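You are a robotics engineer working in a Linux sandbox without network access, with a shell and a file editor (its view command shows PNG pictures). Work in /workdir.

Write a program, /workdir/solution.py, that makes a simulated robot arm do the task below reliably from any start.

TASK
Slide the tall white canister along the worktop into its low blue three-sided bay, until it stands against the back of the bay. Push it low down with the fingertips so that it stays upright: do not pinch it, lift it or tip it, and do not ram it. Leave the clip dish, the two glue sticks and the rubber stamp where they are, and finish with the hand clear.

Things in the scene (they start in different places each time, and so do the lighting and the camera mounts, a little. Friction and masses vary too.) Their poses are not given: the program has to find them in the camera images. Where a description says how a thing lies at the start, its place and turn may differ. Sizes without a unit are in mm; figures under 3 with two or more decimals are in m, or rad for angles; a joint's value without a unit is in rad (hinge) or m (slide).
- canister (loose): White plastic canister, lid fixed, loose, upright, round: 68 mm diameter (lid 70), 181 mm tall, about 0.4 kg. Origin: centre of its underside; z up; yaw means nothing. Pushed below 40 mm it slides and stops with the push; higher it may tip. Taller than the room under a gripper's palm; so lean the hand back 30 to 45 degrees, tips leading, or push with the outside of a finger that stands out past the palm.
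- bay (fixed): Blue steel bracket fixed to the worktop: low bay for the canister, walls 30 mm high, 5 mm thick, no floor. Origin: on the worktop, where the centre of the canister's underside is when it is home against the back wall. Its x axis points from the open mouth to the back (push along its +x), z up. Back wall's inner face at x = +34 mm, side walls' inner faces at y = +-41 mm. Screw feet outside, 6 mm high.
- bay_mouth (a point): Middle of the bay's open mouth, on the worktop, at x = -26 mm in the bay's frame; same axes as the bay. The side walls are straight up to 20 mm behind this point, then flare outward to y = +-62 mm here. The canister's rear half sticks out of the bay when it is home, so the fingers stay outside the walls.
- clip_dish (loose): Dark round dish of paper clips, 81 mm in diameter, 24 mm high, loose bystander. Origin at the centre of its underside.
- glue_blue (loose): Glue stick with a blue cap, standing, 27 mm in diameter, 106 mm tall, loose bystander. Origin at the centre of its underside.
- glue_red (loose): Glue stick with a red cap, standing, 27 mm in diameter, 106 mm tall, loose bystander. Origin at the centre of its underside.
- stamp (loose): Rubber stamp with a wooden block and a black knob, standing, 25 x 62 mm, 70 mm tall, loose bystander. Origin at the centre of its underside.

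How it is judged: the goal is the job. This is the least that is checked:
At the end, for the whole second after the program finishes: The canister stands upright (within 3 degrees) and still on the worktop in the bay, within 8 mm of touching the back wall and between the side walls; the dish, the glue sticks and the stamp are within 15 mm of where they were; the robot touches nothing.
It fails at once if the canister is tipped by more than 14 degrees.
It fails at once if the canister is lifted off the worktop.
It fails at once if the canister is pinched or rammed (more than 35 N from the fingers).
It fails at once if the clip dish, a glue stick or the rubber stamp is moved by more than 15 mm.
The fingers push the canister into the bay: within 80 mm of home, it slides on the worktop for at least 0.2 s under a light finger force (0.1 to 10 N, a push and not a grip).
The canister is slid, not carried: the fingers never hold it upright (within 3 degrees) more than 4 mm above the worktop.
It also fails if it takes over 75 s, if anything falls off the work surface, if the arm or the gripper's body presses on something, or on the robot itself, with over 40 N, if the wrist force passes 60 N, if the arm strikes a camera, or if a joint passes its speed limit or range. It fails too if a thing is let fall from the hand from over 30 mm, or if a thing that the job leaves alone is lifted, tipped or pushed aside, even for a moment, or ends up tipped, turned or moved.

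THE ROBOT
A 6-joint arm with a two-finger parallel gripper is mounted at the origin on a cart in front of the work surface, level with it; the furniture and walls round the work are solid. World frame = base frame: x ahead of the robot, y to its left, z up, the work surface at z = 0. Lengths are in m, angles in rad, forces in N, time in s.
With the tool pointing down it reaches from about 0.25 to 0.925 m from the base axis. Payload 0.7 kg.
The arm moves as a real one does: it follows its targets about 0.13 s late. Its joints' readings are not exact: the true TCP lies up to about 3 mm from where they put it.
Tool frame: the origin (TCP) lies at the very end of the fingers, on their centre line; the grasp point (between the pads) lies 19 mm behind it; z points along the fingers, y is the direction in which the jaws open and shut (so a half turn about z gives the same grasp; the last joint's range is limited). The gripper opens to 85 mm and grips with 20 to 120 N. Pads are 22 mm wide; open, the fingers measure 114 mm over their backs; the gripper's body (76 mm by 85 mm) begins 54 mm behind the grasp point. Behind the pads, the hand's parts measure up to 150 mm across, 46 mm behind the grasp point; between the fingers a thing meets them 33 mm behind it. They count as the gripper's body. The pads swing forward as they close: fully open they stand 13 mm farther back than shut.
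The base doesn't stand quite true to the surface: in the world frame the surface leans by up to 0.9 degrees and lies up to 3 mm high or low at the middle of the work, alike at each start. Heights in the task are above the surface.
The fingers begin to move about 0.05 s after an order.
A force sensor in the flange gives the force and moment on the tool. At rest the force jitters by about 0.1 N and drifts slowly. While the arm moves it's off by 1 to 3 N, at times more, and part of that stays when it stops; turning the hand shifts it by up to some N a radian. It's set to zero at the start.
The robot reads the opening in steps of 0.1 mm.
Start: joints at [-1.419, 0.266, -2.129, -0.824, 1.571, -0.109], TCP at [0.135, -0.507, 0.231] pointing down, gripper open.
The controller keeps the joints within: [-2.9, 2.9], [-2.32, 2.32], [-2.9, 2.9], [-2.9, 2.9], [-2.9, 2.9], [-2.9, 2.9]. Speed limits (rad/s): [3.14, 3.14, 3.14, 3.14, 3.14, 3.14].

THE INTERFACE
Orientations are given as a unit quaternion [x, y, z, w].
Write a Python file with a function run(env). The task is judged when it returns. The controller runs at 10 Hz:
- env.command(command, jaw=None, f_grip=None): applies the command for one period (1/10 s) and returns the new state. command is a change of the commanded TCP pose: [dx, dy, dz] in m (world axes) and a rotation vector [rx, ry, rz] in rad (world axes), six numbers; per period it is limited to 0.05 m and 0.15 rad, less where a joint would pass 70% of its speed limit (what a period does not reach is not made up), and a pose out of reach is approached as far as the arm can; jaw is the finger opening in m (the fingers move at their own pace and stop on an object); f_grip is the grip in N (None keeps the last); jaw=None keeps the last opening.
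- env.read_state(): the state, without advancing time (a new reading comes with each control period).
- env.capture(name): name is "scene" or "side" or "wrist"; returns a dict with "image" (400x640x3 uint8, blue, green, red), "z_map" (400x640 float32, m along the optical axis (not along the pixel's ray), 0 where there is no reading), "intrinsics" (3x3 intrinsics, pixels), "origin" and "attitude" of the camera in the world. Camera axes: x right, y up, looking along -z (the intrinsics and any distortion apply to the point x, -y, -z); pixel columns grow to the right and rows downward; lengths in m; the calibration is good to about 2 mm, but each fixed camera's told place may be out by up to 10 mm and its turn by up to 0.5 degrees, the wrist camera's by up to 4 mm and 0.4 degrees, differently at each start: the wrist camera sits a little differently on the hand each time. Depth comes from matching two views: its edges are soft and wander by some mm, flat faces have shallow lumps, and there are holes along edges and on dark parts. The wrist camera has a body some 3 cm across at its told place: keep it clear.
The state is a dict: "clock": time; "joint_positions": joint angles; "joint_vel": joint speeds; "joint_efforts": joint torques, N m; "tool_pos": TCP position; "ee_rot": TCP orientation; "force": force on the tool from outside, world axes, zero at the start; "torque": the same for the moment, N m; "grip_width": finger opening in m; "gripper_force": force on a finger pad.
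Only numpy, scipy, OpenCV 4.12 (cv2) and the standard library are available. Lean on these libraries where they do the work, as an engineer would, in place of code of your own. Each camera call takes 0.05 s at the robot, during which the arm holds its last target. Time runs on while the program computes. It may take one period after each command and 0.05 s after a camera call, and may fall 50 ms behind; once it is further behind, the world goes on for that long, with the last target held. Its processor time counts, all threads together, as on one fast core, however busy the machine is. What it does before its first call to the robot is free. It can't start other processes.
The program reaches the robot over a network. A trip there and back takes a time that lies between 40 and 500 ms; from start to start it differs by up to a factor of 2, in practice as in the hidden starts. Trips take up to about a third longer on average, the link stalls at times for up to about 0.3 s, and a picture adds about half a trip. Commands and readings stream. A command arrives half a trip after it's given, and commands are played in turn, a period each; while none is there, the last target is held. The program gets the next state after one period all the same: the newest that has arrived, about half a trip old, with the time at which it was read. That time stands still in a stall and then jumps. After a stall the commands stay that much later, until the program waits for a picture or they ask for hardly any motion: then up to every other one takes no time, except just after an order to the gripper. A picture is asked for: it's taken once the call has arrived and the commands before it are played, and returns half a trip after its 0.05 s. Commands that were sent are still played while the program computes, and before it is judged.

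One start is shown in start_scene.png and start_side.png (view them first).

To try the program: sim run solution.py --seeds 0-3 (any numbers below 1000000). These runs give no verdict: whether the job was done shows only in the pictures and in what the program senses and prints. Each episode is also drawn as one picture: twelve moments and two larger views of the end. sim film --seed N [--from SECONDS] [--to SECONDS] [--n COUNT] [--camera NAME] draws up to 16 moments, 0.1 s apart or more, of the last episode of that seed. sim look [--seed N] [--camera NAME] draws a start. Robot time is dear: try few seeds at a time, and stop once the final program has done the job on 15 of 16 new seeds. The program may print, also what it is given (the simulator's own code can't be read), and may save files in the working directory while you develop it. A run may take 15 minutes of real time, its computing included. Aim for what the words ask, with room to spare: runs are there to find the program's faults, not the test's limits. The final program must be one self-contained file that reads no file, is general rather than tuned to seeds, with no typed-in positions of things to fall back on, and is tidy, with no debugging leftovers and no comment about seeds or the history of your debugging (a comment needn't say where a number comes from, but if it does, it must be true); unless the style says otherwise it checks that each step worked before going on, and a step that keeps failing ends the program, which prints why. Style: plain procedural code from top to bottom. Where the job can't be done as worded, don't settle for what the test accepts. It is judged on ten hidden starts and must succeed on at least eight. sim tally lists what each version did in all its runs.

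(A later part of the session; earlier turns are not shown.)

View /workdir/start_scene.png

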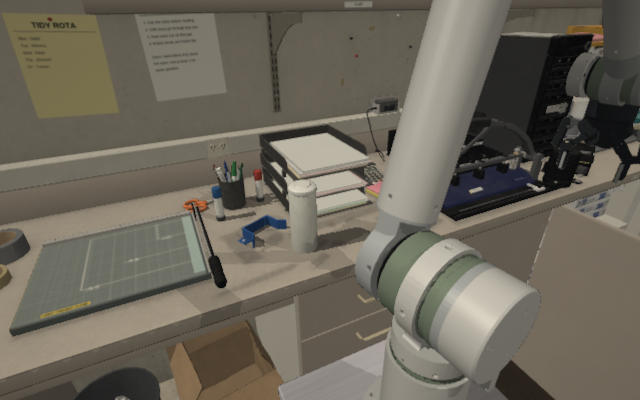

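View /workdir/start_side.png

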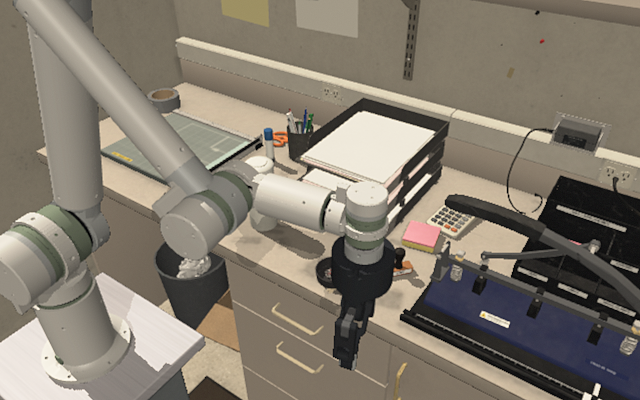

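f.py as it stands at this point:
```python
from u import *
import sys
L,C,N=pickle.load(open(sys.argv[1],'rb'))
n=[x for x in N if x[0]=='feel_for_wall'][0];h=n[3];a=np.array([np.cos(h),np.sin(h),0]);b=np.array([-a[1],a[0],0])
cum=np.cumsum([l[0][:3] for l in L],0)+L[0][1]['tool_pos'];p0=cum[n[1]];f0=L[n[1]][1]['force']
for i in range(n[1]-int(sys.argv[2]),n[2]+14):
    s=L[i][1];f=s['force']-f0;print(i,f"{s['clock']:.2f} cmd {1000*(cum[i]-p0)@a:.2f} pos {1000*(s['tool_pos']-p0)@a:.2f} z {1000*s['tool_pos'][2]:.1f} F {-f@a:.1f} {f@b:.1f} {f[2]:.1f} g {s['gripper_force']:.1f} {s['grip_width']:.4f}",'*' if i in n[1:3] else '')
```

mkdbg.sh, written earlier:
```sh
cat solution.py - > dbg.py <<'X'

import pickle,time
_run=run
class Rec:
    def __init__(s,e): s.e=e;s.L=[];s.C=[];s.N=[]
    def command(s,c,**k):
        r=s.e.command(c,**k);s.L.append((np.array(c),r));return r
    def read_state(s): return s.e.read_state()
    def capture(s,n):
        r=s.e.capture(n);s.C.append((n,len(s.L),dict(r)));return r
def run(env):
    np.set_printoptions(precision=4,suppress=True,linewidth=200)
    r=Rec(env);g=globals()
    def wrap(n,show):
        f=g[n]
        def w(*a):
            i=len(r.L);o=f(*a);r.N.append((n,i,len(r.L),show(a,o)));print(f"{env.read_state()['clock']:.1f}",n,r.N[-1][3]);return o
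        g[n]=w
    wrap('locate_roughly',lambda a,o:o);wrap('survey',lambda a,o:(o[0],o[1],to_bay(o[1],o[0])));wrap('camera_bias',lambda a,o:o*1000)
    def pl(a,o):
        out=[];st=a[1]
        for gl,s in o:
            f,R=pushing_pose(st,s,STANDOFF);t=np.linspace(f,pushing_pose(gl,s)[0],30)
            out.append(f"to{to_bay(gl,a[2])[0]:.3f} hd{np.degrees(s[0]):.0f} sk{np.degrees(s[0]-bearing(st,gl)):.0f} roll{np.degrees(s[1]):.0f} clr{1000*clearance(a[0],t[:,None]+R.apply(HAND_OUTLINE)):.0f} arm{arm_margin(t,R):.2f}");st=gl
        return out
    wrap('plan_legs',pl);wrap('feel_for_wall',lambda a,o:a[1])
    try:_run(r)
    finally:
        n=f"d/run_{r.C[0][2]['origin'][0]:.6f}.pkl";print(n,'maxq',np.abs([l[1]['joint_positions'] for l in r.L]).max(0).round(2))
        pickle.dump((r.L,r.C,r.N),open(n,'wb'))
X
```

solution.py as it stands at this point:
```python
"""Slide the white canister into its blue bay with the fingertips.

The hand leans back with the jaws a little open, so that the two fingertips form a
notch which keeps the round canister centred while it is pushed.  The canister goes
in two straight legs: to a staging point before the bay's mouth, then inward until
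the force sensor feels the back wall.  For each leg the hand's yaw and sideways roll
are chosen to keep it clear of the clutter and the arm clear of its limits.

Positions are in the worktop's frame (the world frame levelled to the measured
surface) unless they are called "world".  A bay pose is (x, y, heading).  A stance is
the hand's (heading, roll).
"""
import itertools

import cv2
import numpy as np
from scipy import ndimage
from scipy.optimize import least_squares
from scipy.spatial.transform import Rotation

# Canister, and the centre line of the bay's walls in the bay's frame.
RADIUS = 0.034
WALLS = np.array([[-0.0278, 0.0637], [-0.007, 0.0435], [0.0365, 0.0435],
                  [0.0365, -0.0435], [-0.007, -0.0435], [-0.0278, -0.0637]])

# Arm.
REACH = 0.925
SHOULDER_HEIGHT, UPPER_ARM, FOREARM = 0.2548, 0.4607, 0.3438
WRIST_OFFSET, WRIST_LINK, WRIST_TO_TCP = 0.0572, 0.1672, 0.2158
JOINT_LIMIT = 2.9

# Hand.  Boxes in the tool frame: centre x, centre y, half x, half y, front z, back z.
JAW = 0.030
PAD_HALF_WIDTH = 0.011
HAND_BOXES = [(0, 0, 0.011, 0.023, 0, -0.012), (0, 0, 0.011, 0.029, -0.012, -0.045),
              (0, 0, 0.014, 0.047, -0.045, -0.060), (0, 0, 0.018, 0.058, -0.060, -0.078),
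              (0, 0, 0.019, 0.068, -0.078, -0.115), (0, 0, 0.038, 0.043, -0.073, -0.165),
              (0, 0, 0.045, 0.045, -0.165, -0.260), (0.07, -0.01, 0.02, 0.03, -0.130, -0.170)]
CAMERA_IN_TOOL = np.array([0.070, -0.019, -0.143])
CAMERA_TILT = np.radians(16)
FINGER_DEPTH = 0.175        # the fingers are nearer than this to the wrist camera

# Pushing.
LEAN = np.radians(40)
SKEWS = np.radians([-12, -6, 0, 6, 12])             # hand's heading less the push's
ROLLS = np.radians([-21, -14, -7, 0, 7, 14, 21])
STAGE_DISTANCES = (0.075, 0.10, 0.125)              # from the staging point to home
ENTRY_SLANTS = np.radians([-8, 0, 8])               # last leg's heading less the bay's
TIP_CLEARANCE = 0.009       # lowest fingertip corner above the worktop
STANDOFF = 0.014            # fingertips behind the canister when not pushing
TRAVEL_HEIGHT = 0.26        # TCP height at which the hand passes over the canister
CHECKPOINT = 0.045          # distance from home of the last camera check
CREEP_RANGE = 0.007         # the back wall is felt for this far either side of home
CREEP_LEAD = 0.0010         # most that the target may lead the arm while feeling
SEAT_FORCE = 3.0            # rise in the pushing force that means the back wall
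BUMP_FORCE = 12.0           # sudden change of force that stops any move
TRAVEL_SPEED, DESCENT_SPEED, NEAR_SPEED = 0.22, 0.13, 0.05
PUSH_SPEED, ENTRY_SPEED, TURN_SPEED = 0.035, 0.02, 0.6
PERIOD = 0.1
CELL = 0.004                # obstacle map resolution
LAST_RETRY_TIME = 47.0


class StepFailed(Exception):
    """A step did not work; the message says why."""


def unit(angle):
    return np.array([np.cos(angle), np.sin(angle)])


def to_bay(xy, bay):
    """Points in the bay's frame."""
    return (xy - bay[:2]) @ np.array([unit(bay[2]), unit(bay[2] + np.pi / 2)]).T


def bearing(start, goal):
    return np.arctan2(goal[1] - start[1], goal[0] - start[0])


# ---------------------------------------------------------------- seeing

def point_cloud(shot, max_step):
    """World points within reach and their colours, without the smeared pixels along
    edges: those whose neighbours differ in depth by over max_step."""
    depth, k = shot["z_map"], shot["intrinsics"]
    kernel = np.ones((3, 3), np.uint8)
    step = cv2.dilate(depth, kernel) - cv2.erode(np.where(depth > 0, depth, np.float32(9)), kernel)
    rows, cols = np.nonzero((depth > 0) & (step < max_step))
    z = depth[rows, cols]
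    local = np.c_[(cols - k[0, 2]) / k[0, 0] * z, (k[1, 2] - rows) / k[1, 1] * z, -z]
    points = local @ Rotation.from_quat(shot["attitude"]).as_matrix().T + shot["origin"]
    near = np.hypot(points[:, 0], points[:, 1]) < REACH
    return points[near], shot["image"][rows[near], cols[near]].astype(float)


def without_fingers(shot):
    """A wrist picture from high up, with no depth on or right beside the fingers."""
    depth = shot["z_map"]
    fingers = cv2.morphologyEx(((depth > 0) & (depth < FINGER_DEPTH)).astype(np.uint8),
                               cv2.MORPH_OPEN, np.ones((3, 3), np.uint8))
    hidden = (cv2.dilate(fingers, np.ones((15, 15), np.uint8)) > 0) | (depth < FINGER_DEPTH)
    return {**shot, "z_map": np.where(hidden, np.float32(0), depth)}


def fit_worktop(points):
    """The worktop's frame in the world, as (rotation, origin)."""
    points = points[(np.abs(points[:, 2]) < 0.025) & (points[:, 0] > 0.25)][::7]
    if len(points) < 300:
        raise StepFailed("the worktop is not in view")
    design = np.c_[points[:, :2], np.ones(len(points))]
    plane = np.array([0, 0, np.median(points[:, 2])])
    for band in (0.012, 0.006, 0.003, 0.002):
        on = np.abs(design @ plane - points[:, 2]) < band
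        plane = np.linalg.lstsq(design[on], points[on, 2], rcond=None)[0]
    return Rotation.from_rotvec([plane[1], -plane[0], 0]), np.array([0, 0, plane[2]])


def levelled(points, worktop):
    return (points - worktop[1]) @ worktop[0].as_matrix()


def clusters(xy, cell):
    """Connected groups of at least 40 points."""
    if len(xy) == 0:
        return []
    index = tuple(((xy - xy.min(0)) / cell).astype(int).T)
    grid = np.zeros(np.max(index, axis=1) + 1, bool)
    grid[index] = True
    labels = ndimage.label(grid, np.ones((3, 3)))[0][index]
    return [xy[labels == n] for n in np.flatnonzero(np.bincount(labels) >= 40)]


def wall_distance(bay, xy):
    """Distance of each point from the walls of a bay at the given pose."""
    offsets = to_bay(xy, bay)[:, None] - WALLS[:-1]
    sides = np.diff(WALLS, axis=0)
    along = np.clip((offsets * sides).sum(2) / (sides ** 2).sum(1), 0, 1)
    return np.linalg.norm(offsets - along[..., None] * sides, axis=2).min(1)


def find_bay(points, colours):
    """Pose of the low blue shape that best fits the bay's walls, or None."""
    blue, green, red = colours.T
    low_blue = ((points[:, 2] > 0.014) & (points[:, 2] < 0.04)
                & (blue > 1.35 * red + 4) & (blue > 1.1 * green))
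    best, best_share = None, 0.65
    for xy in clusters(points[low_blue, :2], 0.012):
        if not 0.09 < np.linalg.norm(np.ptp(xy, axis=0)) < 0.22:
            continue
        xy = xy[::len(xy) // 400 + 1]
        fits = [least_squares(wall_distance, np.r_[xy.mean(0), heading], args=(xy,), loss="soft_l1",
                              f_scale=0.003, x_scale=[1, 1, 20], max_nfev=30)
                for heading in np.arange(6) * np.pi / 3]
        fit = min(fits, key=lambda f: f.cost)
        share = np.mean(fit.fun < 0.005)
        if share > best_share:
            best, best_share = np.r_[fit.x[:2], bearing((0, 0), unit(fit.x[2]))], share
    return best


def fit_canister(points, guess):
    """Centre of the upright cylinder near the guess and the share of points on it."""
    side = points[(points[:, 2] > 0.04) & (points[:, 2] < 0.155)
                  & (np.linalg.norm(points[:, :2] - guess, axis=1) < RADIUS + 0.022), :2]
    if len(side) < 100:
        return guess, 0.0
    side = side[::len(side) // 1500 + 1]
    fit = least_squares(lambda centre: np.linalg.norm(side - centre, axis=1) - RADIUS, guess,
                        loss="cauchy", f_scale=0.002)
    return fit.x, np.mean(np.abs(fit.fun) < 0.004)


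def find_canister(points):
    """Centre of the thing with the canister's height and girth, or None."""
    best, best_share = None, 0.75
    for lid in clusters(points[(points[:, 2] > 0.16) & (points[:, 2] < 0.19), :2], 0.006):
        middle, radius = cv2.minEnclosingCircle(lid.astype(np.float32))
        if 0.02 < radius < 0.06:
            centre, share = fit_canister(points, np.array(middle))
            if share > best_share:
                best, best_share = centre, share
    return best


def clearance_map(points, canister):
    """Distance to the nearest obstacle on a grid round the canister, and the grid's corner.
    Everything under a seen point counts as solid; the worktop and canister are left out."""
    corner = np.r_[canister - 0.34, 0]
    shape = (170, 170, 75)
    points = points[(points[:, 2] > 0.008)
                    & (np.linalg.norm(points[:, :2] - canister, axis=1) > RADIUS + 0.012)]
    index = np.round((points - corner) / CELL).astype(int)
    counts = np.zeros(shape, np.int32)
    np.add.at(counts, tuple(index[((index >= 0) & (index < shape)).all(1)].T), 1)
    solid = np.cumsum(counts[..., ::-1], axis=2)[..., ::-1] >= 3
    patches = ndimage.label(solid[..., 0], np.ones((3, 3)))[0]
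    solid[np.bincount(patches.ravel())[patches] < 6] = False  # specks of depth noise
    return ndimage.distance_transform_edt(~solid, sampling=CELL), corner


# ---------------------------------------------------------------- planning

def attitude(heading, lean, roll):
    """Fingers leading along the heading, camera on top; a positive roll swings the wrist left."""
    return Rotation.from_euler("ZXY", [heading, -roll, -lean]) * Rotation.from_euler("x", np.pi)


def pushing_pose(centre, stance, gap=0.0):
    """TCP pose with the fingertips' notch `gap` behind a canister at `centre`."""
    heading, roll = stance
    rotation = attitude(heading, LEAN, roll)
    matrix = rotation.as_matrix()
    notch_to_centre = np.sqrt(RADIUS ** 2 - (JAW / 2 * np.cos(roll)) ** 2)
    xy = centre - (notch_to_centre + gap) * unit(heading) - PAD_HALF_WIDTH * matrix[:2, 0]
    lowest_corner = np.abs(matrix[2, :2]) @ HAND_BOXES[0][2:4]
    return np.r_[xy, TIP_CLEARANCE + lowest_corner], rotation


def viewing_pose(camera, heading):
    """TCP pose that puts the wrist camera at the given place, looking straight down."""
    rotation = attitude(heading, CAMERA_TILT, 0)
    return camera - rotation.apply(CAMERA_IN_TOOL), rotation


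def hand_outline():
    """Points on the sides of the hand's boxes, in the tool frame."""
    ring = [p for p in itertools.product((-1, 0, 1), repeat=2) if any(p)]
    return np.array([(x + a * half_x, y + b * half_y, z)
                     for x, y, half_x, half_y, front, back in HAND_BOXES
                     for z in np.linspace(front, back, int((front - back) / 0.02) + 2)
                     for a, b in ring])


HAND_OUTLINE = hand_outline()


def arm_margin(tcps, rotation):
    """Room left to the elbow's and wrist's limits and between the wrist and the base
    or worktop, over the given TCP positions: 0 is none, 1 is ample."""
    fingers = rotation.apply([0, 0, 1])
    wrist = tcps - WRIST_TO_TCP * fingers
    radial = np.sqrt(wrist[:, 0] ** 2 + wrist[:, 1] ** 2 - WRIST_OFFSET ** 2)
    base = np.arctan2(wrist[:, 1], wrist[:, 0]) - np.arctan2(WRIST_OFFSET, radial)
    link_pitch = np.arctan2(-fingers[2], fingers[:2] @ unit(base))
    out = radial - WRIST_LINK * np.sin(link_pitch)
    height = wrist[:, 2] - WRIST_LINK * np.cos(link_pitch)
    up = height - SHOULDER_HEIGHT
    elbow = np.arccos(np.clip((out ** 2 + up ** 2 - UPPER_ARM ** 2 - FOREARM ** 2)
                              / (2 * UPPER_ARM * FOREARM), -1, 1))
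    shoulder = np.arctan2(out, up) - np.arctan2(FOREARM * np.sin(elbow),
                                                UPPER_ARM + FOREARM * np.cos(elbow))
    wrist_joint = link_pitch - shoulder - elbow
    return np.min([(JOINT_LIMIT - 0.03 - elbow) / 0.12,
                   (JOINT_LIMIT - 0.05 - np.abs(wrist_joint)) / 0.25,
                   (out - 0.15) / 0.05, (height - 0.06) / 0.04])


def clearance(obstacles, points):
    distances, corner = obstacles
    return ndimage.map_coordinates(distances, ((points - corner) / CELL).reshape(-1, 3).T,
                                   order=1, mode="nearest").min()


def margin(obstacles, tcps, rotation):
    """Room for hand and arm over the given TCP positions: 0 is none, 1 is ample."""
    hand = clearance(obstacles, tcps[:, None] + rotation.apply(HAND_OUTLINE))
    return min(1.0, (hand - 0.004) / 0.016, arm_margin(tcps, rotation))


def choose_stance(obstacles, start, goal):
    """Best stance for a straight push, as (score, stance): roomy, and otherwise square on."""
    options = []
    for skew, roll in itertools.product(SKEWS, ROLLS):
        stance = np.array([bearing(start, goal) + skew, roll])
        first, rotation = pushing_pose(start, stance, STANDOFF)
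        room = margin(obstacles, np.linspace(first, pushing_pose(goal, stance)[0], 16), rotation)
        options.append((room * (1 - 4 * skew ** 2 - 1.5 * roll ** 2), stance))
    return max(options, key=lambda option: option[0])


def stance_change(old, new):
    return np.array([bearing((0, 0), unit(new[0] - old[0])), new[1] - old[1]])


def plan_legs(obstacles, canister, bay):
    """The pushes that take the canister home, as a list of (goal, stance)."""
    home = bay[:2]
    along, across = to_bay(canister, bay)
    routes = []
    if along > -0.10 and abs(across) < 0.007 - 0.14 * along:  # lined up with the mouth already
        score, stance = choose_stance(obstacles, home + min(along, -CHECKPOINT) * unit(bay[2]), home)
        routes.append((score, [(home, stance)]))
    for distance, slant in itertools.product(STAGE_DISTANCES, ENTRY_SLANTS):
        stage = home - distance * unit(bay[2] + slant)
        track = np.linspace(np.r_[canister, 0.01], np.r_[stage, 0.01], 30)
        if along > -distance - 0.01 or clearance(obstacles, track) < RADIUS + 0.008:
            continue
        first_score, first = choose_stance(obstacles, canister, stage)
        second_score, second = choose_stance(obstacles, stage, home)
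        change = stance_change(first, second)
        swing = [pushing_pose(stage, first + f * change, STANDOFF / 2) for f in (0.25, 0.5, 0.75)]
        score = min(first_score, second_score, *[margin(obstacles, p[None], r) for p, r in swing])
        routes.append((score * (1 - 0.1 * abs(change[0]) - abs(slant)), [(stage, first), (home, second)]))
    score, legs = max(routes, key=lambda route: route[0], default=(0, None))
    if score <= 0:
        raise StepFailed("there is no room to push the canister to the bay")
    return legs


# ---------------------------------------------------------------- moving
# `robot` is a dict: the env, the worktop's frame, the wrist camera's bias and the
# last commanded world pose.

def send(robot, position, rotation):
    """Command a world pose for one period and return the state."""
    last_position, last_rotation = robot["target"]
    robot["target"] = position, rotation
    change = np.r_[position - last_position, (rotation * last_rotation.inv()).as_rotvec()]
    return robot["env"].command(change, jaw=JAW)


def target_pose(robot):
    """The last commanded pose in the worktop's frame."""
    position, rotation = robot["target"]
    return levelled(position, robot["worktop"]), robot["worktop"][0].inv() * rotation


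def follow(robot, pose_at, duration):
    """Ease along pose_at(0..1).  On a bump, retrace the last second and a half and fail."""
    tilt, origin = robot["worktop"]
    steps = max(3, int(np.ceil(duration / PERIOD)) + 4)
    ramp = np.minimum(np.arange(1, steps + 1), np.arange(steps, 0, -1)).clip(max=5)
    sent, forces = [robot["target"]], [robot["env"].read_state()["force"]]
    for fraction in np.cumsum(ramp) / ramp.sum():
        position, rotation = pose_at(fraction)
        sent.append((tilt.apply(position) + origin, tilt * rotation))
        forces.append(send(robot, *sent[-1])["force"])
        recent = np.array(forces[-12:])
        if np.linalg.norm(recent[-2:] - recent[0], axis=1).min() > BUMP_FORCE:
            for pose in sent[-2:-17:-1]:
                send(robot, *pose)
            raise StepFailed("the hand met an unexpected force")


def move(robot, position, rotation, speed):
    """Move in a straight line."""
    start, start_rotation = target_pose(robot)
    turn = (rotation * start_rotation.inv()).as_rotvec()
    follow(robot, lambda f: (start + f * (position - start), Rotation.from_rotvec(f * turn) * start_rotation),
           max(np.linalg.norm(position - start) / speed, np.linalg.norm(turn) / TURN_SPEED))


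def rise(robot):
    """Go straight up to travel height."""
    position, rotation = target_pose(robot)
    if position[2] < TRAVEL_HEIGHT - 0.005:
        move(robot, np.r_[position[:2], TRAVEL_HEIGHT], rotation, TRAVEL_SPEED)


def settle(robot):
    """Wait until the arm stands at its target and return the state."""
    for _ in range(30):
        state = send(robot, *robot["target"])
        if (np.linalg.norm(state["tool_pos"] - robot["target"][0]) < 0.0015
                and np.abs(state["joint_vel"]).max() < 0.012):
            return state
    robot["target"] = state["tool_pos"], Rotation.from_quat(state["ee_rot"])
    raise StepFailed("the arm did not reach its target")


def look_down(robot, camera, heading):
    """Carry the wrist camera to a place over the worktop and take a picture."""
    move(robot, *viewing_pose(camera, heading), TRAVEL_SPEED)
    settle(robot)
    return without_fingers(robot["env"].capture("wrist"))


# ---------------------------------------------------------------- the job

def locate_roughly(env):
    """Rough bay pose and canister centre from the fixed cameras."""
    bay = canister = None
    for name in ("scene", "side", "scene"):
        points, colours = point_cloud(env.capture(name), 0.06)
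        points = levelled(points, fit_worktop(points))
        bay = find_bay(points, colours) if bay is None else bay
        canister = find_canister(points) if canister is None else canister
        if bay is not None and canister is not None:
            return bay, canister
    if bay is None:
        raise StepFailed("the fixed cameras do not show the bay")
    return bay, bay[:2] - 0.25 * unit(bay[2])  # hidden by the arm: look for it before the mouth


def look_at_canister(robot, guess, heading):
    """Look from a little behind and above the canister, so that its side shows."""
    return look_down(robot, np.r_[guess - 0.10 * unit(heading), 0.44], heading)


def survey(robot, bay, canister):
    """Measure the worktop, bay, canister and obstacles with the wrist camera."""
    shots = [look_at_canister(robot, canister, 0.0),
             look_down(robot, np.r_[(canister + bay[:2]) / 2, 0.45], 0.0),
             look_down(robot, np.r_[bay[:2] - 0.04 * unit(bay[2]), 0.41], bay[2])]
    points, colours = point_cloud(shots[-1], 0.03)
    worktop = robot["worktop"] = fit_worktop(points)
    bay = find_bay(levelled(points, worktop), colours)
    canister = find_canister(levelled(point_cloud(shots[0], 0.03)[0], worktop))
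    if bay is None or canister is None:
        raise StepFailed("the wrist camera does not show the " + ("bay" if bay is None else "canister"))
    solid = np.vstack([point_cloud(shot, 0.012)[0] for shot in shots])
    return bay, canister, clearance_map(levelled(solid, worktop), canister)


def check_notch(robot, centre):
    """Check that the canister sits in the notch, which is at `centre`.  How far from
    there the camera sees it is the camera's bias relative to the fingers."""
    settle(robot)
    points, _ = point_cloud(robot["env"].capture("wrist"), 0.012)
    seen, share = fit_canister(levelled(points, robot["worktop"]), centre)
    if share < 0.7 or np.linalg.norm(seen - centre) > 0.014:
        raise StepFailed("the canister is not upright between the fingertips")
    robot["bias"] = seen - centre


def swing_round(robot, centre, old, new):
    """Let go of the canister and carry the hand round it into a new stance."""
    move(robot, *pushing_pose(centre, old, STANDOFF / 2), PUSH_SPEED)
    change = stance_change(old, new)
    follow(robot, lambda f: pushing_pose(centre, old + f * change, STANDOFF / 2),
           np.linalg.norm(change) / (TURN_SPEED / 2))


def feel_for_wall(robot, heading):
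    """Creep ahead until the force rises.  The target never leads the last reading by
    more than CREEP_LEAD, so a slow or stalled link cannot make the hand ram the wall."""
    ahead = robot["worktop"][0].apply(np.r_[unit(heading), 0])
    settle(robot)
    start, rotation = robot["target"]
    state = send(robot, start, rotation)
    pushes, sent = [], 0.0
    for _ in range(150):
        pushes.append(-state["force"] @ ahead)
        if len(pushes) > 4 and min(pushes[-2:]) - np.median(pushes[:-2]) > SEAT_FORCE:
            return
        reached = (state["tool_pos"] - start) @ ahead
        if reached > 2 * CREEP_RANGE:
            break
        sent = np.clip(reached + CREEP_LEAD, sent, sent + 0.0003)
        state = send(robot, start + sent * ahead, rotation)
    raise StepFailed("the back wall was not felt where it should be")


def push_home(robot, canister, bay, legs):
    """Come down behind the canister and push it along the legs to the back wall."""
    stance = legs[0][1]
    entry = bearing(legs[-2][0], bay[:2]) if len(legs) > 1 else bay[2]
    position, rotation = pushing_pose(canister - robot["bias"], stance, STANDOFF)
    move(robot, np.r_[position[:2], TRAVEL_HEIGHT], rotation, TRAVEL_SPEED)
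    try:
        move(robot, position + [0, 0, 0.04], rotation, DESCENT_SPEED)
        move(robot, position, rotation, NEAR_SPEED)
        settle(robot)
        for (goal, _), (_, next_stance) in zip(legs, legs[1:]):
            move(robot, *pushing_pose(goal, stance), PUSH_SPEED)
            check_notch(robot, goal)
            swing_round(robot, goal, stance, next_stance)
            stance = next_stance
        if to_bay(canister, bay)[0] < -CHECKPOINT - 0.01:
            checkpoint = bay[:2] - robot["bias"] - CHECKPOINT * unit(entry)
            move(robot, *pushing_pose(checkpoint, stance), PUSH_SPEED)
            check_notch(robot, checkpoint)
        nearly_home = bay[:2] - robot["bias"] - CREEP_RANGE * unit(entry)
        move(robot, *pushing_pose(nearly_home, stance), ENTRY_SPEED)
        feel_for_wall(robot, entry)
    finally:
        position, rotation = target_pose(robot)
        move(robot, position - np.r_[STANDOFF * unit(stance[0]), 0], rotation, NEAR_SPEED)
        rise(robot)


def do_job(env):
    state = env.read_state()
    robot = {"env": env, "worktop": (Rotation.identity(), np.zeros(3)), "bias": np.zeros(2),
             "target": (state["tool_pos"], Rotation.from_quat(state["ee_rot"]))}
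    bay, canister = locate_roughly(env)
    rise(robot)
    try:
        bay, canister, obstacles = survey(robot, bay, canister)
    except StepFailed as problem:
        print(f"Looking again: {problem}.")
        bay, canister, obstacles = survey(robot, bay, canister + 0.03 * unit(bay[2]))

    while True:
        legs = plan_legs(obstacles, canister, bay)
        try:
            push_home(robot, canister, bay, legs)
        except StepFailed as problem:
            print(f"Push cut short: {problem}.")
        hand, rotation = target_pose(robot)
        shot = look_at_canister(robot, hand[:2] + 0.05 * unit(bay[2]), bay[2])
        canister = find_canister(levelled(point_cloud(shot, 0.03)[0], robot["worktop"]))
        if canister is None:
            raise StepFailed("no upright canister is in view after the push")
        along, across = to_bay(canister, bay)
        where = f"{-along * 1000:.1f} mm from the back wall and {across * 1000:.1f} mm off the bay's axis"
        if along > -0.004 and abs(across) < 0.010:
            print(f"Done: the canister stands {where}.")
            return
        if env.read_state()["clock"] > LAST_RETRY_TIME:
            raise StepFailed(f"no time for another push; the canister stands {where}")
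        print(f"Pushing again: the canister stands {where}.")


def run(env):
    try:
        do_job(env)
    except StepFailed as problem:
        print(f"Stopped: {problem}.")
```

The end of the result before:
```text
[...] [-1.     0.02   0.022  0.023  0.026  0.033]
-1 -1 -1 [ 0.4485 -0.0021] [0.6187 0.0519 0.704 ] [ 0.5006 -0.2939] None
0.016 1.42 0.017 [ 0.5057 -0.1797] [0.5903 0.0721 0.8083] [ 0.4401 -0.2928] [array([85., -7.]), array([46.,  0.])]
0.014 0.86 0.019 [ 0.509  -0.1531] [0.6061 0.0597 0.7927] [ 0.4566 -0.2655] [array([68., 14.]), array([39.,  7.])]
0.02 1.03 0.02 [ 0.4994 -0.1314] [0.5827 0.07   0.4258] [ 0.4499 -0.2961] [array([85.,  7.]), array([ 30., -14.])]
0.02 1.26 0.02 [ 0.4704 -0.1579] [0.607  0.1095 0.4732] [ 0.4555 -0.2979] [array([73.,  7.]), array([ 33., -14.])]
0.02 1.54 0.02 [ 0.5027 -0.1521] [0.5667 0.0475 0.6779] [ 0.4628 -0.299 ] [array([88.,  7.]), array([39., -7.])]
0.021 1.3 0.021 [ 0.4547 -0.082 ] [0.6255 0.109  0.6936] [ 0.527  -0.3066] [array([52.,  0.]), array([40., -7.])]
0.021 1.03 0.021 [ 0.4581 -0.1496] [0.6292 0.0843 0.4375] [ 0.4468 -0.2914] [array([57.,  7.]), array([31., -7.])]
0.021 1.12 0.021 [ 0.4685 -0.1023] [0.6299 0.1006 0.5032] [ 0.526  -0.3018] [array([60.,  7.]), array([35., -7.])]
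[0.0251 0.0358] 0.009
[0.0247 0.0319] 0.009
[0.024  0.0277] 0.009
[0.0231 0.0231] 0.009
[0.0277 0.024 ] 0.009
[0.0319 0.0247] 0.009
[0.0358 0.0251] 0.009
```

```bash
cd /workdir; sed -i 's/\[-21, -14, -7, 0, 7, 14, 21\]/[-18, -12, -6, 0, 6, 12, 18]/' solution.py; sh mkdbg.sh; sim run dbg.py --seeds 13; sim run dbg.py --seeds 7;  sim run dbg.py --seeds 11
cat dbg.py - > inj.py <<'E'
_f=feel_for_wall;_n=[0]
def feel_for_wall(r,h):
    _n[0]+=1
    if _n[0]==1: raise StepFailed("injected")
    return _f(r,h)
E
sim run inj.py --seeds 9
```

```text
seed 13: ran (34.36 s, 0.78 s of it while the program computed)
  peaks (forces smoothed over 0.04 s; joint_speed as a share of its limit): {'wrist_N': 8.07, 'joint_speed': 0.29}
  printed:
    0.3 locate_roughly (array([0.6274, 0.0504, 0.5277]), array([ 0.4613, -0.0107]))
    8.8 survey (array([0.6349, 0.0416, 0.51  ]), array([ 0.4646, -0.0176]), array([-0.1774,  0.0315]))
    9.1 plan_legs ['to-0.074 hd30 sk12 roll-18 clr46 arm0.73', 'to0.000 hd15 sk-6 roll-12 clr11 arm0.52']
    18.5 check_notch [-3.2771 -2.0693]
    22.8 check_notch [-4.1403 -5.2153]
    28.6 feel_for_wall 0.3703398170240671
    Done: the canister stands -1.0 mm from the back wall and -1.6 mm off the bay's axis.
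    d/run_-0.183431.pkl maxq [1.42 1.27 2.77 2.68 2.32 0.98]
seed 13 drawn, picture: /workdir/pics/film_22_13.png
1 run
seed 7: ran (35.18 s, 0.61 s of it while the program computed)
  peaks (forces smoothed over 0.04 s; joint_speed as a share of its limit): {'wrist_N': 8.18, 'joint_speed': 0.34}
  printed:
    0.2 locate_roughly (array([0.5972, 0.0458, 0.4959]), array([ 0.4675, -0.0772]))
    8.5 survey (array([0.5978, 0.0409, 0.5052]), array([ 0.4681, -0.0805]), array([-0.1722, -0.0435]))
    8.8 plan_legs ['to-0.075 hd53 sk0 roll0 clr46 arm2.05', 'to0.000 hd29 sk0 roll-12 clr19 arm1.33']
    18.4 check_notch [-3.2748 -3.8878]
    23.2 check_notch [-4.0257 -2.6719]
    29.8 feel_for_wall 0.5052002675181736
    Done: the canister stands -0.9 mm from the back wall and -0.2 mm off the bay's axis.
    d/run_-0.201028.pkl maxq [1.42 1.19 2.63 2.46 2.26 1.67]
seed 7 drawn, picture: /workdir/pics/film_23_7.png
1 run
seed 11: ran (36.05 s, 0.45 s of it while the program computed)
  peaks (forces smoothed over 0.04 s; joint_speed as a share of its limit): {'wrist_N': 7.91, 'joint_speed': 0.33}
  printed:
    0.2 locate_roughly (array([0.6057, 0.0493, 0.4369]), array([ 0.4558, -0.0675]))
    8.4 survey (array([0.609 , 0.0407, 0.4036]), array([ 0.4544, -0.0734]), array([-0.187 , -0.0442]))
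    8.6 plan_legs ['to-0.075 hd45 sk0 roll0 clr51 arm1.18', 'to0.000 hd23 sk0 roll-12 clr19 arm0.80']
    18.4 check_notch [-3.1198 -6.0741]
    23.3 check_notch [-4.5661 -4.5268]
    30.5 feel_for_wall 0.4035602401172635
    Done: the canister stands -0.9 mm from the back wall and -2.4 mm off the bay's axis.
    d/run_-0.199207.pkl maxq [1.42 1.25 2.7  2.61 2.26 1.49]
seed 11 drawn, picture: /workdir/pics/film_24_11.png
1 run
seed 9: ran (45.86 s, 0.54 s of it while the program computed)
  peaks (forces smoothed over 0.04 s; joint_speed as a share of its limit): {'wrist_N': 6.69, 'joint_speed': 0.32}
  printed:
    0.2 locate_roughly (array([0.6178, 0.1131, 0.7562]), array([ 0.44  , -0.0526]))
    8.8 survey (array([0.6283, 0.1039, 0.7423]), array([ 0.4446, -0.0626]), array([-0.2479,  0.0015]))
    9.1 plan_legs ['to-0.075 hd42 sk0 roll-6 clr27 arm1.04', 'to0.000 hd43 sk0 roll0 clr27 arm1.08']
    20.6 check_notch [-1.6995 -5.6273]
    24.2 check_notch [-1.8066 -5.5519]
    Push cut short: injected.
    Pushing again: the canister stands 5.3 mm from the back wall and -1.0 mm off the bay's axis.
    30.7 plan_legs ['to0.000 hd43 sk-10 roll0 clr27 arm1.08']
    40.3 feel_for_wall 0.7423383009701477
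    Done: the canister stands -0.1 mm from the back wall and -0.4 mm off the bay's axis.
    d/run_-0.191892.pkl maxq [1.42 1.16 2.72 2.38 2.28 1.43]
seed 9 drawn, picture: /workdir/pics/film_25_9.png
1 run
```

```bash
cd /workdir; sed -i 's/^LAST_RETRY_TIME = 47.0/LAST_RETRY_TIME = 43.0      # a later push might not finish in time/' solution.py; sed -n '1,62p;285,480p' solution.py
```

```bash
cd /workdir; sim run solution.py --seeds 100-107
```

```text
"""Slide the white canister into its blue bay with the fingertips.

The hand leans back with the jaws a little open, so that the two fingertips form a
notch which keeps the round canister centred while it is pushed.  The canister goes
in two straight legs: to a staging point before the bay's mouth, then inward until
the force sensor feels the back wall.  For each leg the hand's yaw and sideways roll
are chosen to keep it clear of the clutter and the arm clear of its limits.

Positions are in the worktop's frame (the world frame levelled to the measured
surface) unless they are called "world".  A bay pose is (x, y, heading).  A stance is
the hand's (heading, roll).
"""
import itertools

import cv2
import numpy as np
from scipy import ndimage
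from scipy.optimize import least_squares
from scipy.spatial.transform import Rotation

# Canister, and the centre line of the bay's walls in the bay's frame.
RADIUS = 0.034
WALLS = np.array([[-0.0278, 0.0637], [-0.007, 0.0435], [0.0365, 0.0435],
                  [0.0365, -0.0435], [-0.007, -0.0435], [-0.0278, -0.0637]])

# Arm.
REACH = 0.925
SHOULDER_HEIGHT, UPPER_ARM, FOREARM = 0.2548, 0.4607, 0.3438
WRIST_OFFSET, WRIST_LINK, WRIST_TO_TCP = 0.0572, 0.1672, 0.2158
JOINT_LIMIT = 2.9

# Hand.  Boxes in the tool frame: centre x, centre y, half x, half y, front z, back z.
JAW = 0.030
PAD_HALF_WIDTH = 0.011
HAND_BOXES = [(0, 0, 0.011, 0.023, 0, -0.012), (0, 0, 0.011, 0.029, -0.012, -0.045),
              (0, 0, 0.014, 0.047, -0.045, -0.060), (0, 0, 0.018, 0.058, -0.060, -0.078),
              (0, 0, 0.019, 0.068, -0.078, -0.115), (0, 0, 0.038, 0.043, -0.073, -0.165),
              (0, 0, 0.045, 0.045, -0.165, -0.260), (0.07, -0.01, 0.02, 0.03, -0.130, -0.170)]
CAMERA_IN_TOOL = np.array([0.070, -0.019, -0.143])
CAMERA_TILT = np.radians(16)
FINGER_DEPTH = 0.175        # the fingers are nearer than this to the wrist camera

# Pushing.
LEAN = np.radians(40)
SKEWS = np.radians([-12, -6, 0, 6, 12])             # hand's heading less the push's
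ROLLS = np.radians([-18, -12, -6, 0, 6, 12, 18])
STAGE_DISTANCES = (0.075, 0.10, 0.125)              # from the staging point to home
ENTRY_SLANTS = np.radians([-8, 0, 8])               # last leg's heading less the bay's
TIP_CLEARANCE = 0.009       # lowest fingertip corner above the worktop
STANDOFF = 0.014            # fingertips behind the canister when not pushing
TRAVEL_HEIGHT = 0.26        # TCP height at which the hand passes over the canister
CHECKPOINT = 0.045          # distance from home of the last camera check
CREEP_RANGE = 0.007         # the back wall is felt for this far either side of home
CREEP_LEAD = 0.0010         # most that the target may lead the arm while feeling
SEAT_FORCE = 3.0            # rise in the pushing force that means the back wall
BUMP_FORCE = 12.0           # sudden change of force that stops any move
TRAVEL_SPEED, DESCENT_SPEED, NEAR_SPEED = 0.22, 0.13, 0.05
PUSH_SPEED, ENTRY_SPEED, TURN_SPEED = 0.035, 0.02, 0.6
PERIOD = 0.1
CELL = 0.004                # obstacle map resolution
LAST_RETRY_TIME = 43.0      # a later push might not finish in time


def plan_legs(obstacles, canister, bay):
    """The pushes that take the canister home, as a list of (goal, stance)."""
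    home = bay[:2]
    along, across = to_bay(canister, bay)
    routes = []
    if along > -0.10 and abs(across) < 0.007 - 0.14 * along:  # lined up with the mouth already
        score, stance = choose_stance(obstacles, home + min(along, -CHECKPOINT) * unit(bay[2]), home)
        routes.append((score, [(home, stance)]))
    for distance, slant in itertools.product(STAGE_DISTANCES, ENTRY_SLANTS):
        stage = home - distance * unit(bay[2] + slant)
        track = np.linspace(np.r_[canister, 0.01], np.r_[stage, 0.01], 30)
        if along > -distance - 0.01 or clearance(obstacles, track) < RADIUS + 0.008:
            continue
        first_score, first = choose_stance(obstacles, canister, stage)
        second_score, second = choose_stance(obstacles, stage, home)
        change = stance_change(first, second)
        swing = [pushing_pose(stage, first + f * change, STANDOFF / 2) for f in (0.25, 0.5, 0.75)]
        score = min(first_score, second_score, *[margin(obstacles, p[None], r) for p, r in swing])
        routes.append((score * (1 - 0.1 * abs(change[0]) - abs(slant)), [(stage, first), (home, second)]))
    score, legs = max(routes, key=lambda route: route[0], default=(0, None))
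    if score <= 0:
        raise StepFailed("there is no room to push the canister to the bay")
    return legs


# ---------------------------------------------------------------- moving
# `robot` is a dict: the env, the worktop's frame, the wrist camera's bias and the
# last commanded world pose.

def send(robot, position, rotation):
    """Command a world pose for one period and return the state."""
    last_position, last_rotation = robot["target"]
    robot["target"] = position, rotation
    change = np.r_[position - last_position, (rotation * last_rotation.inv()).as_rotvec()]
    return robot["env"].command(change, jaw=JAW)


def target_pose(robot):
    """The last commanded pose in the worktop's frame."""
    position, rotation = robot["target"]
    return levelled(position, robot["worktop"]), robot["worktop"][0].inv() * rotation


def follow(robot, pose_at, duration):
    """Ease along pose_at(0..1).  On a bump, retrace the last second and a half and fail."""
    tilt, origin = robot["worktop"]
    steps = max(3, int(np.ceil(duration / PERIOD)) + 4)
    ramp = np.minimum(np.arange(1, steps + 1), np.arange(steps, 0, -1)).clip(max=5)
    sent, forces = [robot["target"]], [robot["env"].read_state()["force"]]
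    for fraction in np.cumsum(ramp) / ramp.sum():
        position, rotation = pose_at(fraction)
        sent.append((tilt.apply(position) + origin, tilt * rotation))
        forces.append(send(robot, *sent[-1])["force"])
        recent = np.array(forces[-12:])
        if np.linalg.norm(recent[-2:] - recent[0], axis=1).min() > BUMP_FORCE:
            for pose in sent[-2:-17:-1]:
                send(robot, *pose)
            raise StepFailed("the hand met an unexpected force")


def move(robot, position, rotation, speed):
    """Move in a straight line."""
    start, start_rotation = target_pose(robot)
    turn = (rotation * start_rotation.inv()).as_rotvec()
    follow(robot, lambda f: (start + f * (position - start), Rotation.from_rotvec(f * turn) * start_rotation),
           max(np.linalg.norm(position - start) / speed, np.linalg.norm(turn) / TURN_SPEED))


def rise(robot):
    """Go straight up to travel height."""
    position, rotation = target_pose(robot)
    if position[2] < TRAVEL_HEIGHT - 0.005:
        move(robot, np.r_[position[:2], TRAVEL_HEIGHT], rotation, TRAVEL_SPEED)


def settle(robot):
    """Wait until the arm stands at its target and return the state."""
    for _ in range(30):
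        state = send(robot, *robot["target"])
        if (np.linalg.norm(state["tool_pos"] - robot["target"][0]) < 0.0015
                and np.abs(state["joint_vel"]).max() < 0.012):
            return state
    robot["target"] = state["tool_pos"], Rotation.from_quat(state["ee_rot"])
    raise StepFailed("the arm did not reach its target")


def look_down(robot, camera, heading):
    """Carry the wrist camera to a place over the worktop and take a picture."""
    move(robot, *viewing_pose(camera, heading), TRAVEL_SPEED)
    settle(robot)
    return without_fingers(robot["env"].capture("wrist"))


# ---------------------------------------------------------------- the job

def locate_roughly(env):
    """Rough bay pose and canister centre from the fixed cameras."""
    bay = canister = None
    for name in ("scene", "side", "scene"):
        points, colours = point_cloud(env.capture(name), 0.06)
        points = levelled(points, fit_worktop(points))
        bay = find_bay(points, colours) if bay is None else bay
        canister = find_canister(points) if canister is None else canister
        if bay is not None and canister is not None:
            return bay, canister
    if bay is None:
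        raise StepFailed("the fixed cameras do not show the bay")
    return bay, bay[:2] - 0.25 * unit(bay[2])  # hidden by the arm: look for it before the mouth


def look_at_canister(robot, guess, heading):
    """Look from a little behind and above the canister, so that its side shows."""
    return look_down(robot, np.r_[guess - 0.10 * unit(heading), 0.44], heading)


def survey(robot, bay, canister):
    """Measure the worktop, bay, canister and obstacles with the wrist camera."""
    shots = [look_at_canister(robot, canister, 0.0),
             look_down(robot, np.r_[(canister + bay[:2]) / 2, 0.45], 0.0),
             look_down(robot, np.r_[bay[:2] - 0.04 * unit(bay[2]), 0.41], bay[2])]
    points, colours = point_cloud(shots[-1], 0.03)
    worktop = robot["worktop"] = fit_worktop(points)
    bay = find_bay(levelled(points, worktop), colours)
    canister = find_canister(levelled(point_cloud(shots[0], 0.03)[0], worktop))
    if bay is None or canister is None:
        raise StepFailed("the wrist camera does not show the " + ("bay" if bay is None else "canister"))
    solid = np.vstack([point_cloud(shot, 0.012)[0] for shot in shots])
    return bay, canister, clearance_map(levelled(solid, worktop), canister)


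def check_notch(robot, centre):
    """Check that the canister sits in the notch, which is at `centre`.  How far from
    there the camera sees it is the camera's bias relative to the fingers."""
    settle(robot)
    points, _ = point_cloud(robot["env"].capture("wrist"), 0.012)
    seen, share = fit_canister(levelled(points, robot["worktop"]), centre)
    if share < 0.7 or np.linalg.norm(seen - centre) > 0.014:
        raise StepFailed("the canister is not upright between the fingertips")
    robot["bias"] = seen - centre


def swing_round(robot, centre, old, new):
    """Let go of the canister and carry the hand round it into a new stance."""
    move(robot, *pushing_pose(centre, old, STANDOFF / 2), PUSH_SPEED)
    change = stance_change(old, new)
    follow(robot, lambda f: pushing_pose(centre, old + f * change, STANDOFF / 2),
           np.linalg.norm(change) / (TURN_SPEED / 2))


def feel_for_wall(robot, heading):
    """Creep ahead until the force rises.  The target never leads the last reading by
    more than CREEP_LEAD, so a slow or stalled link cannot make the hand ram the wall."""
    ahead = robot["worktop"][0].apply(np.r_[unit(heading), 0])
    settle(robot)
    start, rotation = robot["target"]
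    state = send(robot, start, rotation)
    pushes, sent = [], 0.0
    for _ in range(150):
        pushes.append(-state["force"] @ ahead)
        if len(pushes) > 4 and min(pushes[-2:]) - np.median(pushes[:-2]) > SEAT_FORCE:
            return
        reached = (state["tool_pos"] - start) @ ahead
        if reached > 2 * CREEP_RANGE:
            break
        sent = np.clip(reached + CREEP_LEAD, sent, sent + 0.0003)
        state = send(robot, start + sent * ahead, rotation)
    raise StepFailed("the back wall was not felt where it should be")


def push_home(robot, canister, bay, legs):
    """Come down behind the canister and push it along the legs to the back wall."""
    stance = legs[0][1]
    entry = bearing(legs[-2][0], bay[:2]) if len(legs) > 1 else bay[2]
    position, rotation = pushing_pose(canister - robot["bias"], stance, STANDOFF)
    move(robot, np.r_[position[:2], TRAVEL_HEIGHT], rotation, TRAVEL_SPEED)
    try:
        move(robot, position + [0, 0, 0.04], rotation, DESCENT_SPEED)
        move(robot, position, rotation, NEAR_SPEED)
        settle(robot)
        for (goal, _), (_, next_stance) in zip(legs, legs[1:]):
            move(robot, *pushing_pose(goal, stance), PUSH_SPEED)
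            check_notch(robot, goal)
            swing_round(robot, goal, stance, next_stance)
            stance = next_stance
        if to_bay(canister, bay)[0] < -CHECKPOINT - 0.01:
            checkpoint = bay[:2] - robot["bias"] - CHECKPOINT * unit(entry)
            move(robot, *pushing_pose(checkpoint, stance), PUSH_SPEED)
            check_notch(robot, checkpoint)
        nearly_home = bay[:2] - robot["bias"] - CREEP_RANGE * unit(entry)
        move(robot, *pushing_pose(nearly_home, stance), ENTRY_SPEED)
        feel_for_wall(robot, entry)
    finally:
        position, rotation = target_pose(robot)
        move(robot, position - np.r_[STANDOFF * unit(stance[0]), 0], rotation, NEAR_SPEED)
        rise(robot)
```

```text
seed 100: ran (38.14 s, 0.68 s of it while the program computed)
  peaks (forces smoothed over 0.04 s; joint_speed as a share of its limit): {'wrist_N': 8.02, 'joint_speed': 0.37}
  printed:
    Done: the canister stands -0.1 mm from the back wall and -0.8 mm off the bay's axis.
seed 101: ran (37.38 s, 0.57 s of it while the program computed)
  peaks (forces smoothed over 0.04 s; joint_speed as a share of its limit): {'wrist_N': 7.33, 'joint_speed': 0.31}
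  printed:
    Done: the canister stands -1.1 mm from the back wall and -0.4 mm off the bay's axis.
seed 102: ran (40.58 s, 0.47 s of it while the program computed)
  peaks (forces smoothed over 0.04 s; joint_speed as a share of its limit): {'wrist_N': 7.64, 'joint_speed': 0.3}
  printed:
    Done: the canister stands -0.9 mm from the back wall and -2.7 mm off the bay's axis.
seed 103: ran (39.35 s, 0.68 s of it while the program computed)
  peaks (forces smoothed over 0.04 s; joint_speed as a share of its limit): {'wrist_N': 7.49, 'joint_speed': 0.33}
  printed:
    Done: the canister stands 0.0 mm from the back wall and -1.1 mm off the bay's axis.
seed 104: ran (36.97 s, 0.35 s of it while the program computed)
  peaks (forces smoothed over 0.04 s; joint_speed as a share of its limit): {'wrist_N': 7.9, 'joint_speed': 0.27}
  printed:
    Done: the canister stands -0.2 mm from the back wall and -0.4 mm off the bay's axis.
seed 105: ran (38.41 s, 0.55 s of it while the program computed)
  peaks (forces smoothed over 0.04 s; joint_speed as a share of its limit): {'wrist_N': 7.21, 'joint_speed': 0.35}
  printed:
    Done: the canister stands -0.9 mm from the back wall and -0.2 mm off the bay's axis.
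seed 106: ran (37.86 s, 0.56 s of it while the program computed)
  peaks (forces smoothed over 0.04 s; joint_speed as a share of its limit): {'wrist_N': 7.37, 'joint_speed': 0.33}
  printed:
    Done: the canister stands -0.5 mm from the back wall and 0.7 mm off the bay's axis.
seed 107: ran (39.05 s, 0.56 s of it while the program computed)
  peaks (forces smoothed over 0.04 s; joint_speed as a share of its limit): {'wrist_N': 11.42, 'joint_speed': 0.35}
  printed:
    Done: the canister stands -0.7 mm from the back wall and 0.2 mm off the bay's axis.
seed 100 drawn, picture: /workdir/pics/film_33_100.png
seed 101 drawn, picture: /workdir/pics/film_33_101.png
seed 102 drawn, picture: /workdir/pics/film_33_102.png
seed 103 drawn, picture: /workdir/pics/film_33_103.png
seed 104 drawn, picture: /workdir/pics/film_33_104.png
seed 105 drawn, picture: /workdir/pics/film_33_105.png
seed 106 drawn, picture: /workdir/pics/film_33_106.png
seed 107 drawn, picture: /workdir/pics/film_33_107.png
8 run
```

```bash
cd /workdir; sim run solution.py --seeds 108-115 | grep -v drawn; for s in $(seq 100 115); do sim film --seed $s --from 8 --to 60 --n 2 --camera side; done; python3 -c "
import cv2,glob
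print(cv2.imread(glob.glob('pics/part_*_107.png')[0]).shape)"; ls pics | grep film_ | tail -20
```

```bash
cd /workdir; sh mkdbg.sh; sim run dbg.py --seeds 107 | tee o.txt; python3 f.py $(grep -o 'd/run[^ ]*' o.txt) 0 | tail -32
```

```text
seed 108: ran (40.23 s, 0.58 s of it while the program computed)
  peaks (forces smoothed over 0.04 s; joint_speed as a share of its limit): {'wrist_N': 7.05, 'joint_speed': 0.32}
  printed:
    Done: the canister stands -0.0 mm from the back wall and -0.3 mm off the bay's axis.
seed 109: ran (41.55 s, 0.57 s of it while the program computed)
  peaks (forces smoothed over 0.04 s; joint_speed as a share of its limit): {'wrist_N': 7.55, 'joint_speed': 0.37}
  printed:
    Done: the canister stands -1.1 mm from the back wall and -1.1 mm off the bay's axis.
seed 110: ran (35.96 s, 0.68 s of it while the program computed)
  peaks (forces smoothed over 0.04 s; joint_speed as a share of its limit): {'wrist_N': 7.79, 'joint_speed': 0.31}
  printed:
    Done: the canister stands -0.9 mm from the back wall and -0.7 mm off the bay's axis.
seed 111: ran (39.57 s, 0.62 s of it while the program computed)
  peaks (forces smoothed over 0.04 s; joint_speed as a share of its limit): {'wrist_N': 7.53, 'joint_speed': 0.35}
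  printed:
    Done: the canister stands -0.9 mm from the back wall and 0.1 mm off the bay's axis.
seed 112: ran (37.83 s, 0.93 s of it while the program computed)
  peaks (forces smoothed over 0.04 s; joint_speed as a share of its limit): {'wrist_N': 8.03, 'joint_speed': 0.32}
  printed:
    Done: the canister stands -0.8 mm from the back wall and 0.2 mm off the bay's axis.
seed 113: ran (34.96 s, 0.57 s of it while the program computed)
  peaks (forces smoothed over 0.04 s; joint_speed as a share of its limit): {'wrist_N': 7.53, 'joint_speed': 0.33}
  printed:
    Done: the canister stands -1.3 mm from the back wall and -1.2 mm off the bay's axis.
seed 114: ran (34.04 s, 0.6 s of it while the program computed)
  peaks (forces smoothed over 0.04 s; joint_speed as a share of its limit): {'wrist_N': 6.98, 'joint_speed': 0.37}
  printed:
    Done: the canister stands -0.6 mm from the back wall and 0.9 mm off the bay's axis.
seed 115: ran (38.95 s, 0.68 s of it while the program computed)
  peaks (forces smoothed over 0.04 s; joint_speed as a share of its limit): {'wrist_N': 6.83, 'joint_speed': 0.32}
  printed:
    Done: the canister stands -0.7 mm from the back wall and -0.2 mm off the bay's axis.
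8 run
picture: /workdir/pics/part_2_100.png
picture: /workdir/pics/part_3_101.png
picture: /workdir/pics/part_4_102.png
picture: /workdir/pics/part_5_103.png
picture: /workdir/pics/part_6_104.png
picture: /workdir/pics/part_7_105.png
picture: /workdir/pics/part_8_106.png
picture: /workdir/pics/part_9_107.png
picture: /workdir/pics/part_10_108.png
picture: /workdir/pics/part_11_109.png
picture: /workdir/pics/part_12_110.png
picture: /workdir/pics/part_13_111.png
picture: /workdir/pics/part_14_112.png
picture: /workdir/pics/part_15_113.png
picture: /workdir/pics/part_16_114.png
picture: /workdir/pics/part_17_115.png
(450, 1200, 3)
film_23_7.png
film_24_11.png
film_25_9.png
film_2_1.png
film_33_100.png
film_33_101.png
film_33_102.png
film_33_103.png
film_33_104.png
film_33_105.png
film_33_106.png
film_33_107.png
film_41_108.png
film_41_109.png
film_41_110.png
film_41_111.png
film_41_112.png
film_41_113.png
film_41_114.png
film_41_115.png
```

```text
seed 107: ran (39.16 s, 0.58 s of it while the program computed)
  peaks (forces smoothed over 0.04 s; joint_speed as a share of its limit): {'wrist_N': 11.42, 'joint_speed': 0.35}
  printed:
    0.2 locate_roughly (array([0.5837, 0.0388, 0.7318]), array([ 0.4986, -0.2052]))
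    8.9 survey (array([0.5796, 0.0362, 0.724 ]), array([ 0.4899, -0.2071]), array([-0.2284, -0.1228]))
    9.2 plan_legs ['to-0.074 hd72 sk-6 roll18 clr9 arm2.37', 'to0.000 hd43 sk-6 roll0 clr21 arm1.48']
    21.4 check_notch [ 0.8784 -3.9082]
    26.6 check_notch [-1.2354 -3.7022]
    33.4 feel_for_wall 0.8636631373369165
    Done: the canister stands -0.9 mm from the back wall and -0.1 mm off the bay's axis.
    d/run_-0.183553.pkl maxq [1.42 1.14 2.48 2.31 2.33 2.32]
seed 107 drawn, picture: /workdir/pics/film_42_107.png
1 run
296 31.72 cmd 5.16 pos 4.36 z 19.5 F 0.2 0.1 -0.3 g 0.6 0.0300 
297 31.81 cmd 5.36 pos 4.55 z 19.5 F 0.6 0.1 -0.6 g 0.6 0.0300 
298 31.92 cmd 5.55 pos 4.78 z 19.5 F 0.2 0.1 -0.6 g 0.6 0.0300 
299 32.03 cmd 5.78 pos 5.05 z 19.7 F -0.1 0.2 -1.3 g 0.5 0.0300 
300 32.12 cmd 6.05 pos 5.22 z 19.7 F -0.2 0.3 -1.3 g 0.5 0.0300 
301 32.23 cmd 6.22 pos 5.47 z 19.7 F 0.2 0.2 -1.1 g 0.5 0.0300 
302 32.33 cmd 6.47 pos 5.69 z 19.8 F 0.2 0.1 -0.5 g 0.5 0.0300 
303 32.42 cmd 6.69 pos 5.92 z 19.8 F 0.0 0.5 -0.6 g 0.5 0.0300 
304 32.52 cmd 6.92 pos 6.13 z 19.8 F 0.3 0.2 -0.8 g 0.5 0.0300 
305 32.62 cmd 7.13 pos 6.35 z 19.7 F 0.4 0.3 -0.7 g 0.6 0.0300 
306 32.73 cmd 7.35 pos 6.58 z 19.7 F 0.0 0.3 -0.9 g 0.6 0.0300 
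307 32.83 cmd 7.58 pos 6.80 z 19.7 F -0.1 0.2 -0.7 g 0.6 0.0300 
308 32.92 cmd 7.80 pos 7.00 z 19.7 F 0.2 0.3 -1.1 g 0.6 0.0300 
309 33.02 cmd 8.00 pos 7.21 z 19.7 F 0.2 0.0 -1.1 g 0.7 0.0300 
310 33.12 cmd 8.21 pos 7.34 z 19.7 F 1.2 0.6 -1.0 g 1.2 0.0300 
311 33.23 cmd 8.34 pos 7.44 z 19.6 F 2.7 0.7 -0.8 g 1.6 0.0300 
312 33.33 cmd 8.44 pos 7.55 z 19.6 F 3.6 1.1 -0.4 g 2.2 0.0300 
313 33.38 cmd 8.55 pos 7.61 z 19.6 F 4.3 1.0 -0.2 g 2.5 0.0300 
314 33.52 cmd 7.68 pos 7.68 z 19.6 F 5.3 1.2 -0.1 g 2.9 0.0300 *
315 33.62 cmd 5.94 pos 7.72 z 19.5 F 5.7 1.4 0.3 g 3.2 0.0300 
316 33.73 cmd 3.33 pos 7.72 z 19.6 F 5.7 1.4 0.2 g 3.1 0.0300 
317 33.82 cmd -0.15 pos 7.72 z 19.5 F 5.9 1.6 0.2 g 3.1 0.0300 
318 33.93 cmd -2.76 pos 7.58 z 19.6 F 3.3 0.3 -0.2 g 2.1 0.0300 
319 34.02 cmd -4.50 pos 6.16 z 20.0 F -1.7 -0.4 -0.0 g 0.0 0.0300 
320 34.12 cmd -5.37 pos 2.33 z 20.3 F -2.0 -0.5 0.4 g 0.0 0.0300 
321 34.22 cmd -5.37 pos -0.98 z 20.5 F -1.8 -0.3 -0.1 g 0.0 0.0300 
322 34.33 cmd -5.38 pos -3.64 z 20.6 F -1.4 0.3 0.3 g 0.0 0.0300 
323 34.43 cmd -5.38 pos -5.16 z 20.8 F -1.5 -0.0 -1.2 g 0.0 0.0300 
324 34.52 cmd -5.39 pos -5.62 z 24.0 F -1.6 0.3 -0.9 g 0.0 0.0300 
325 34.62 cmd -5.40 pos -5.69 z 33.8 F -0.6 0.4 -1.2 g 0.0 0.0300 
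326 34.71 cmd -5.41 pos -5.63 z 44.8 F -1.0 0.5 -0.3 g 0.0 0.0300 
327 34.83 cmd -5.42 pos -5.59 z 65.9 F -0.9 -0.4 0.4 g 0.0 0.0300
```

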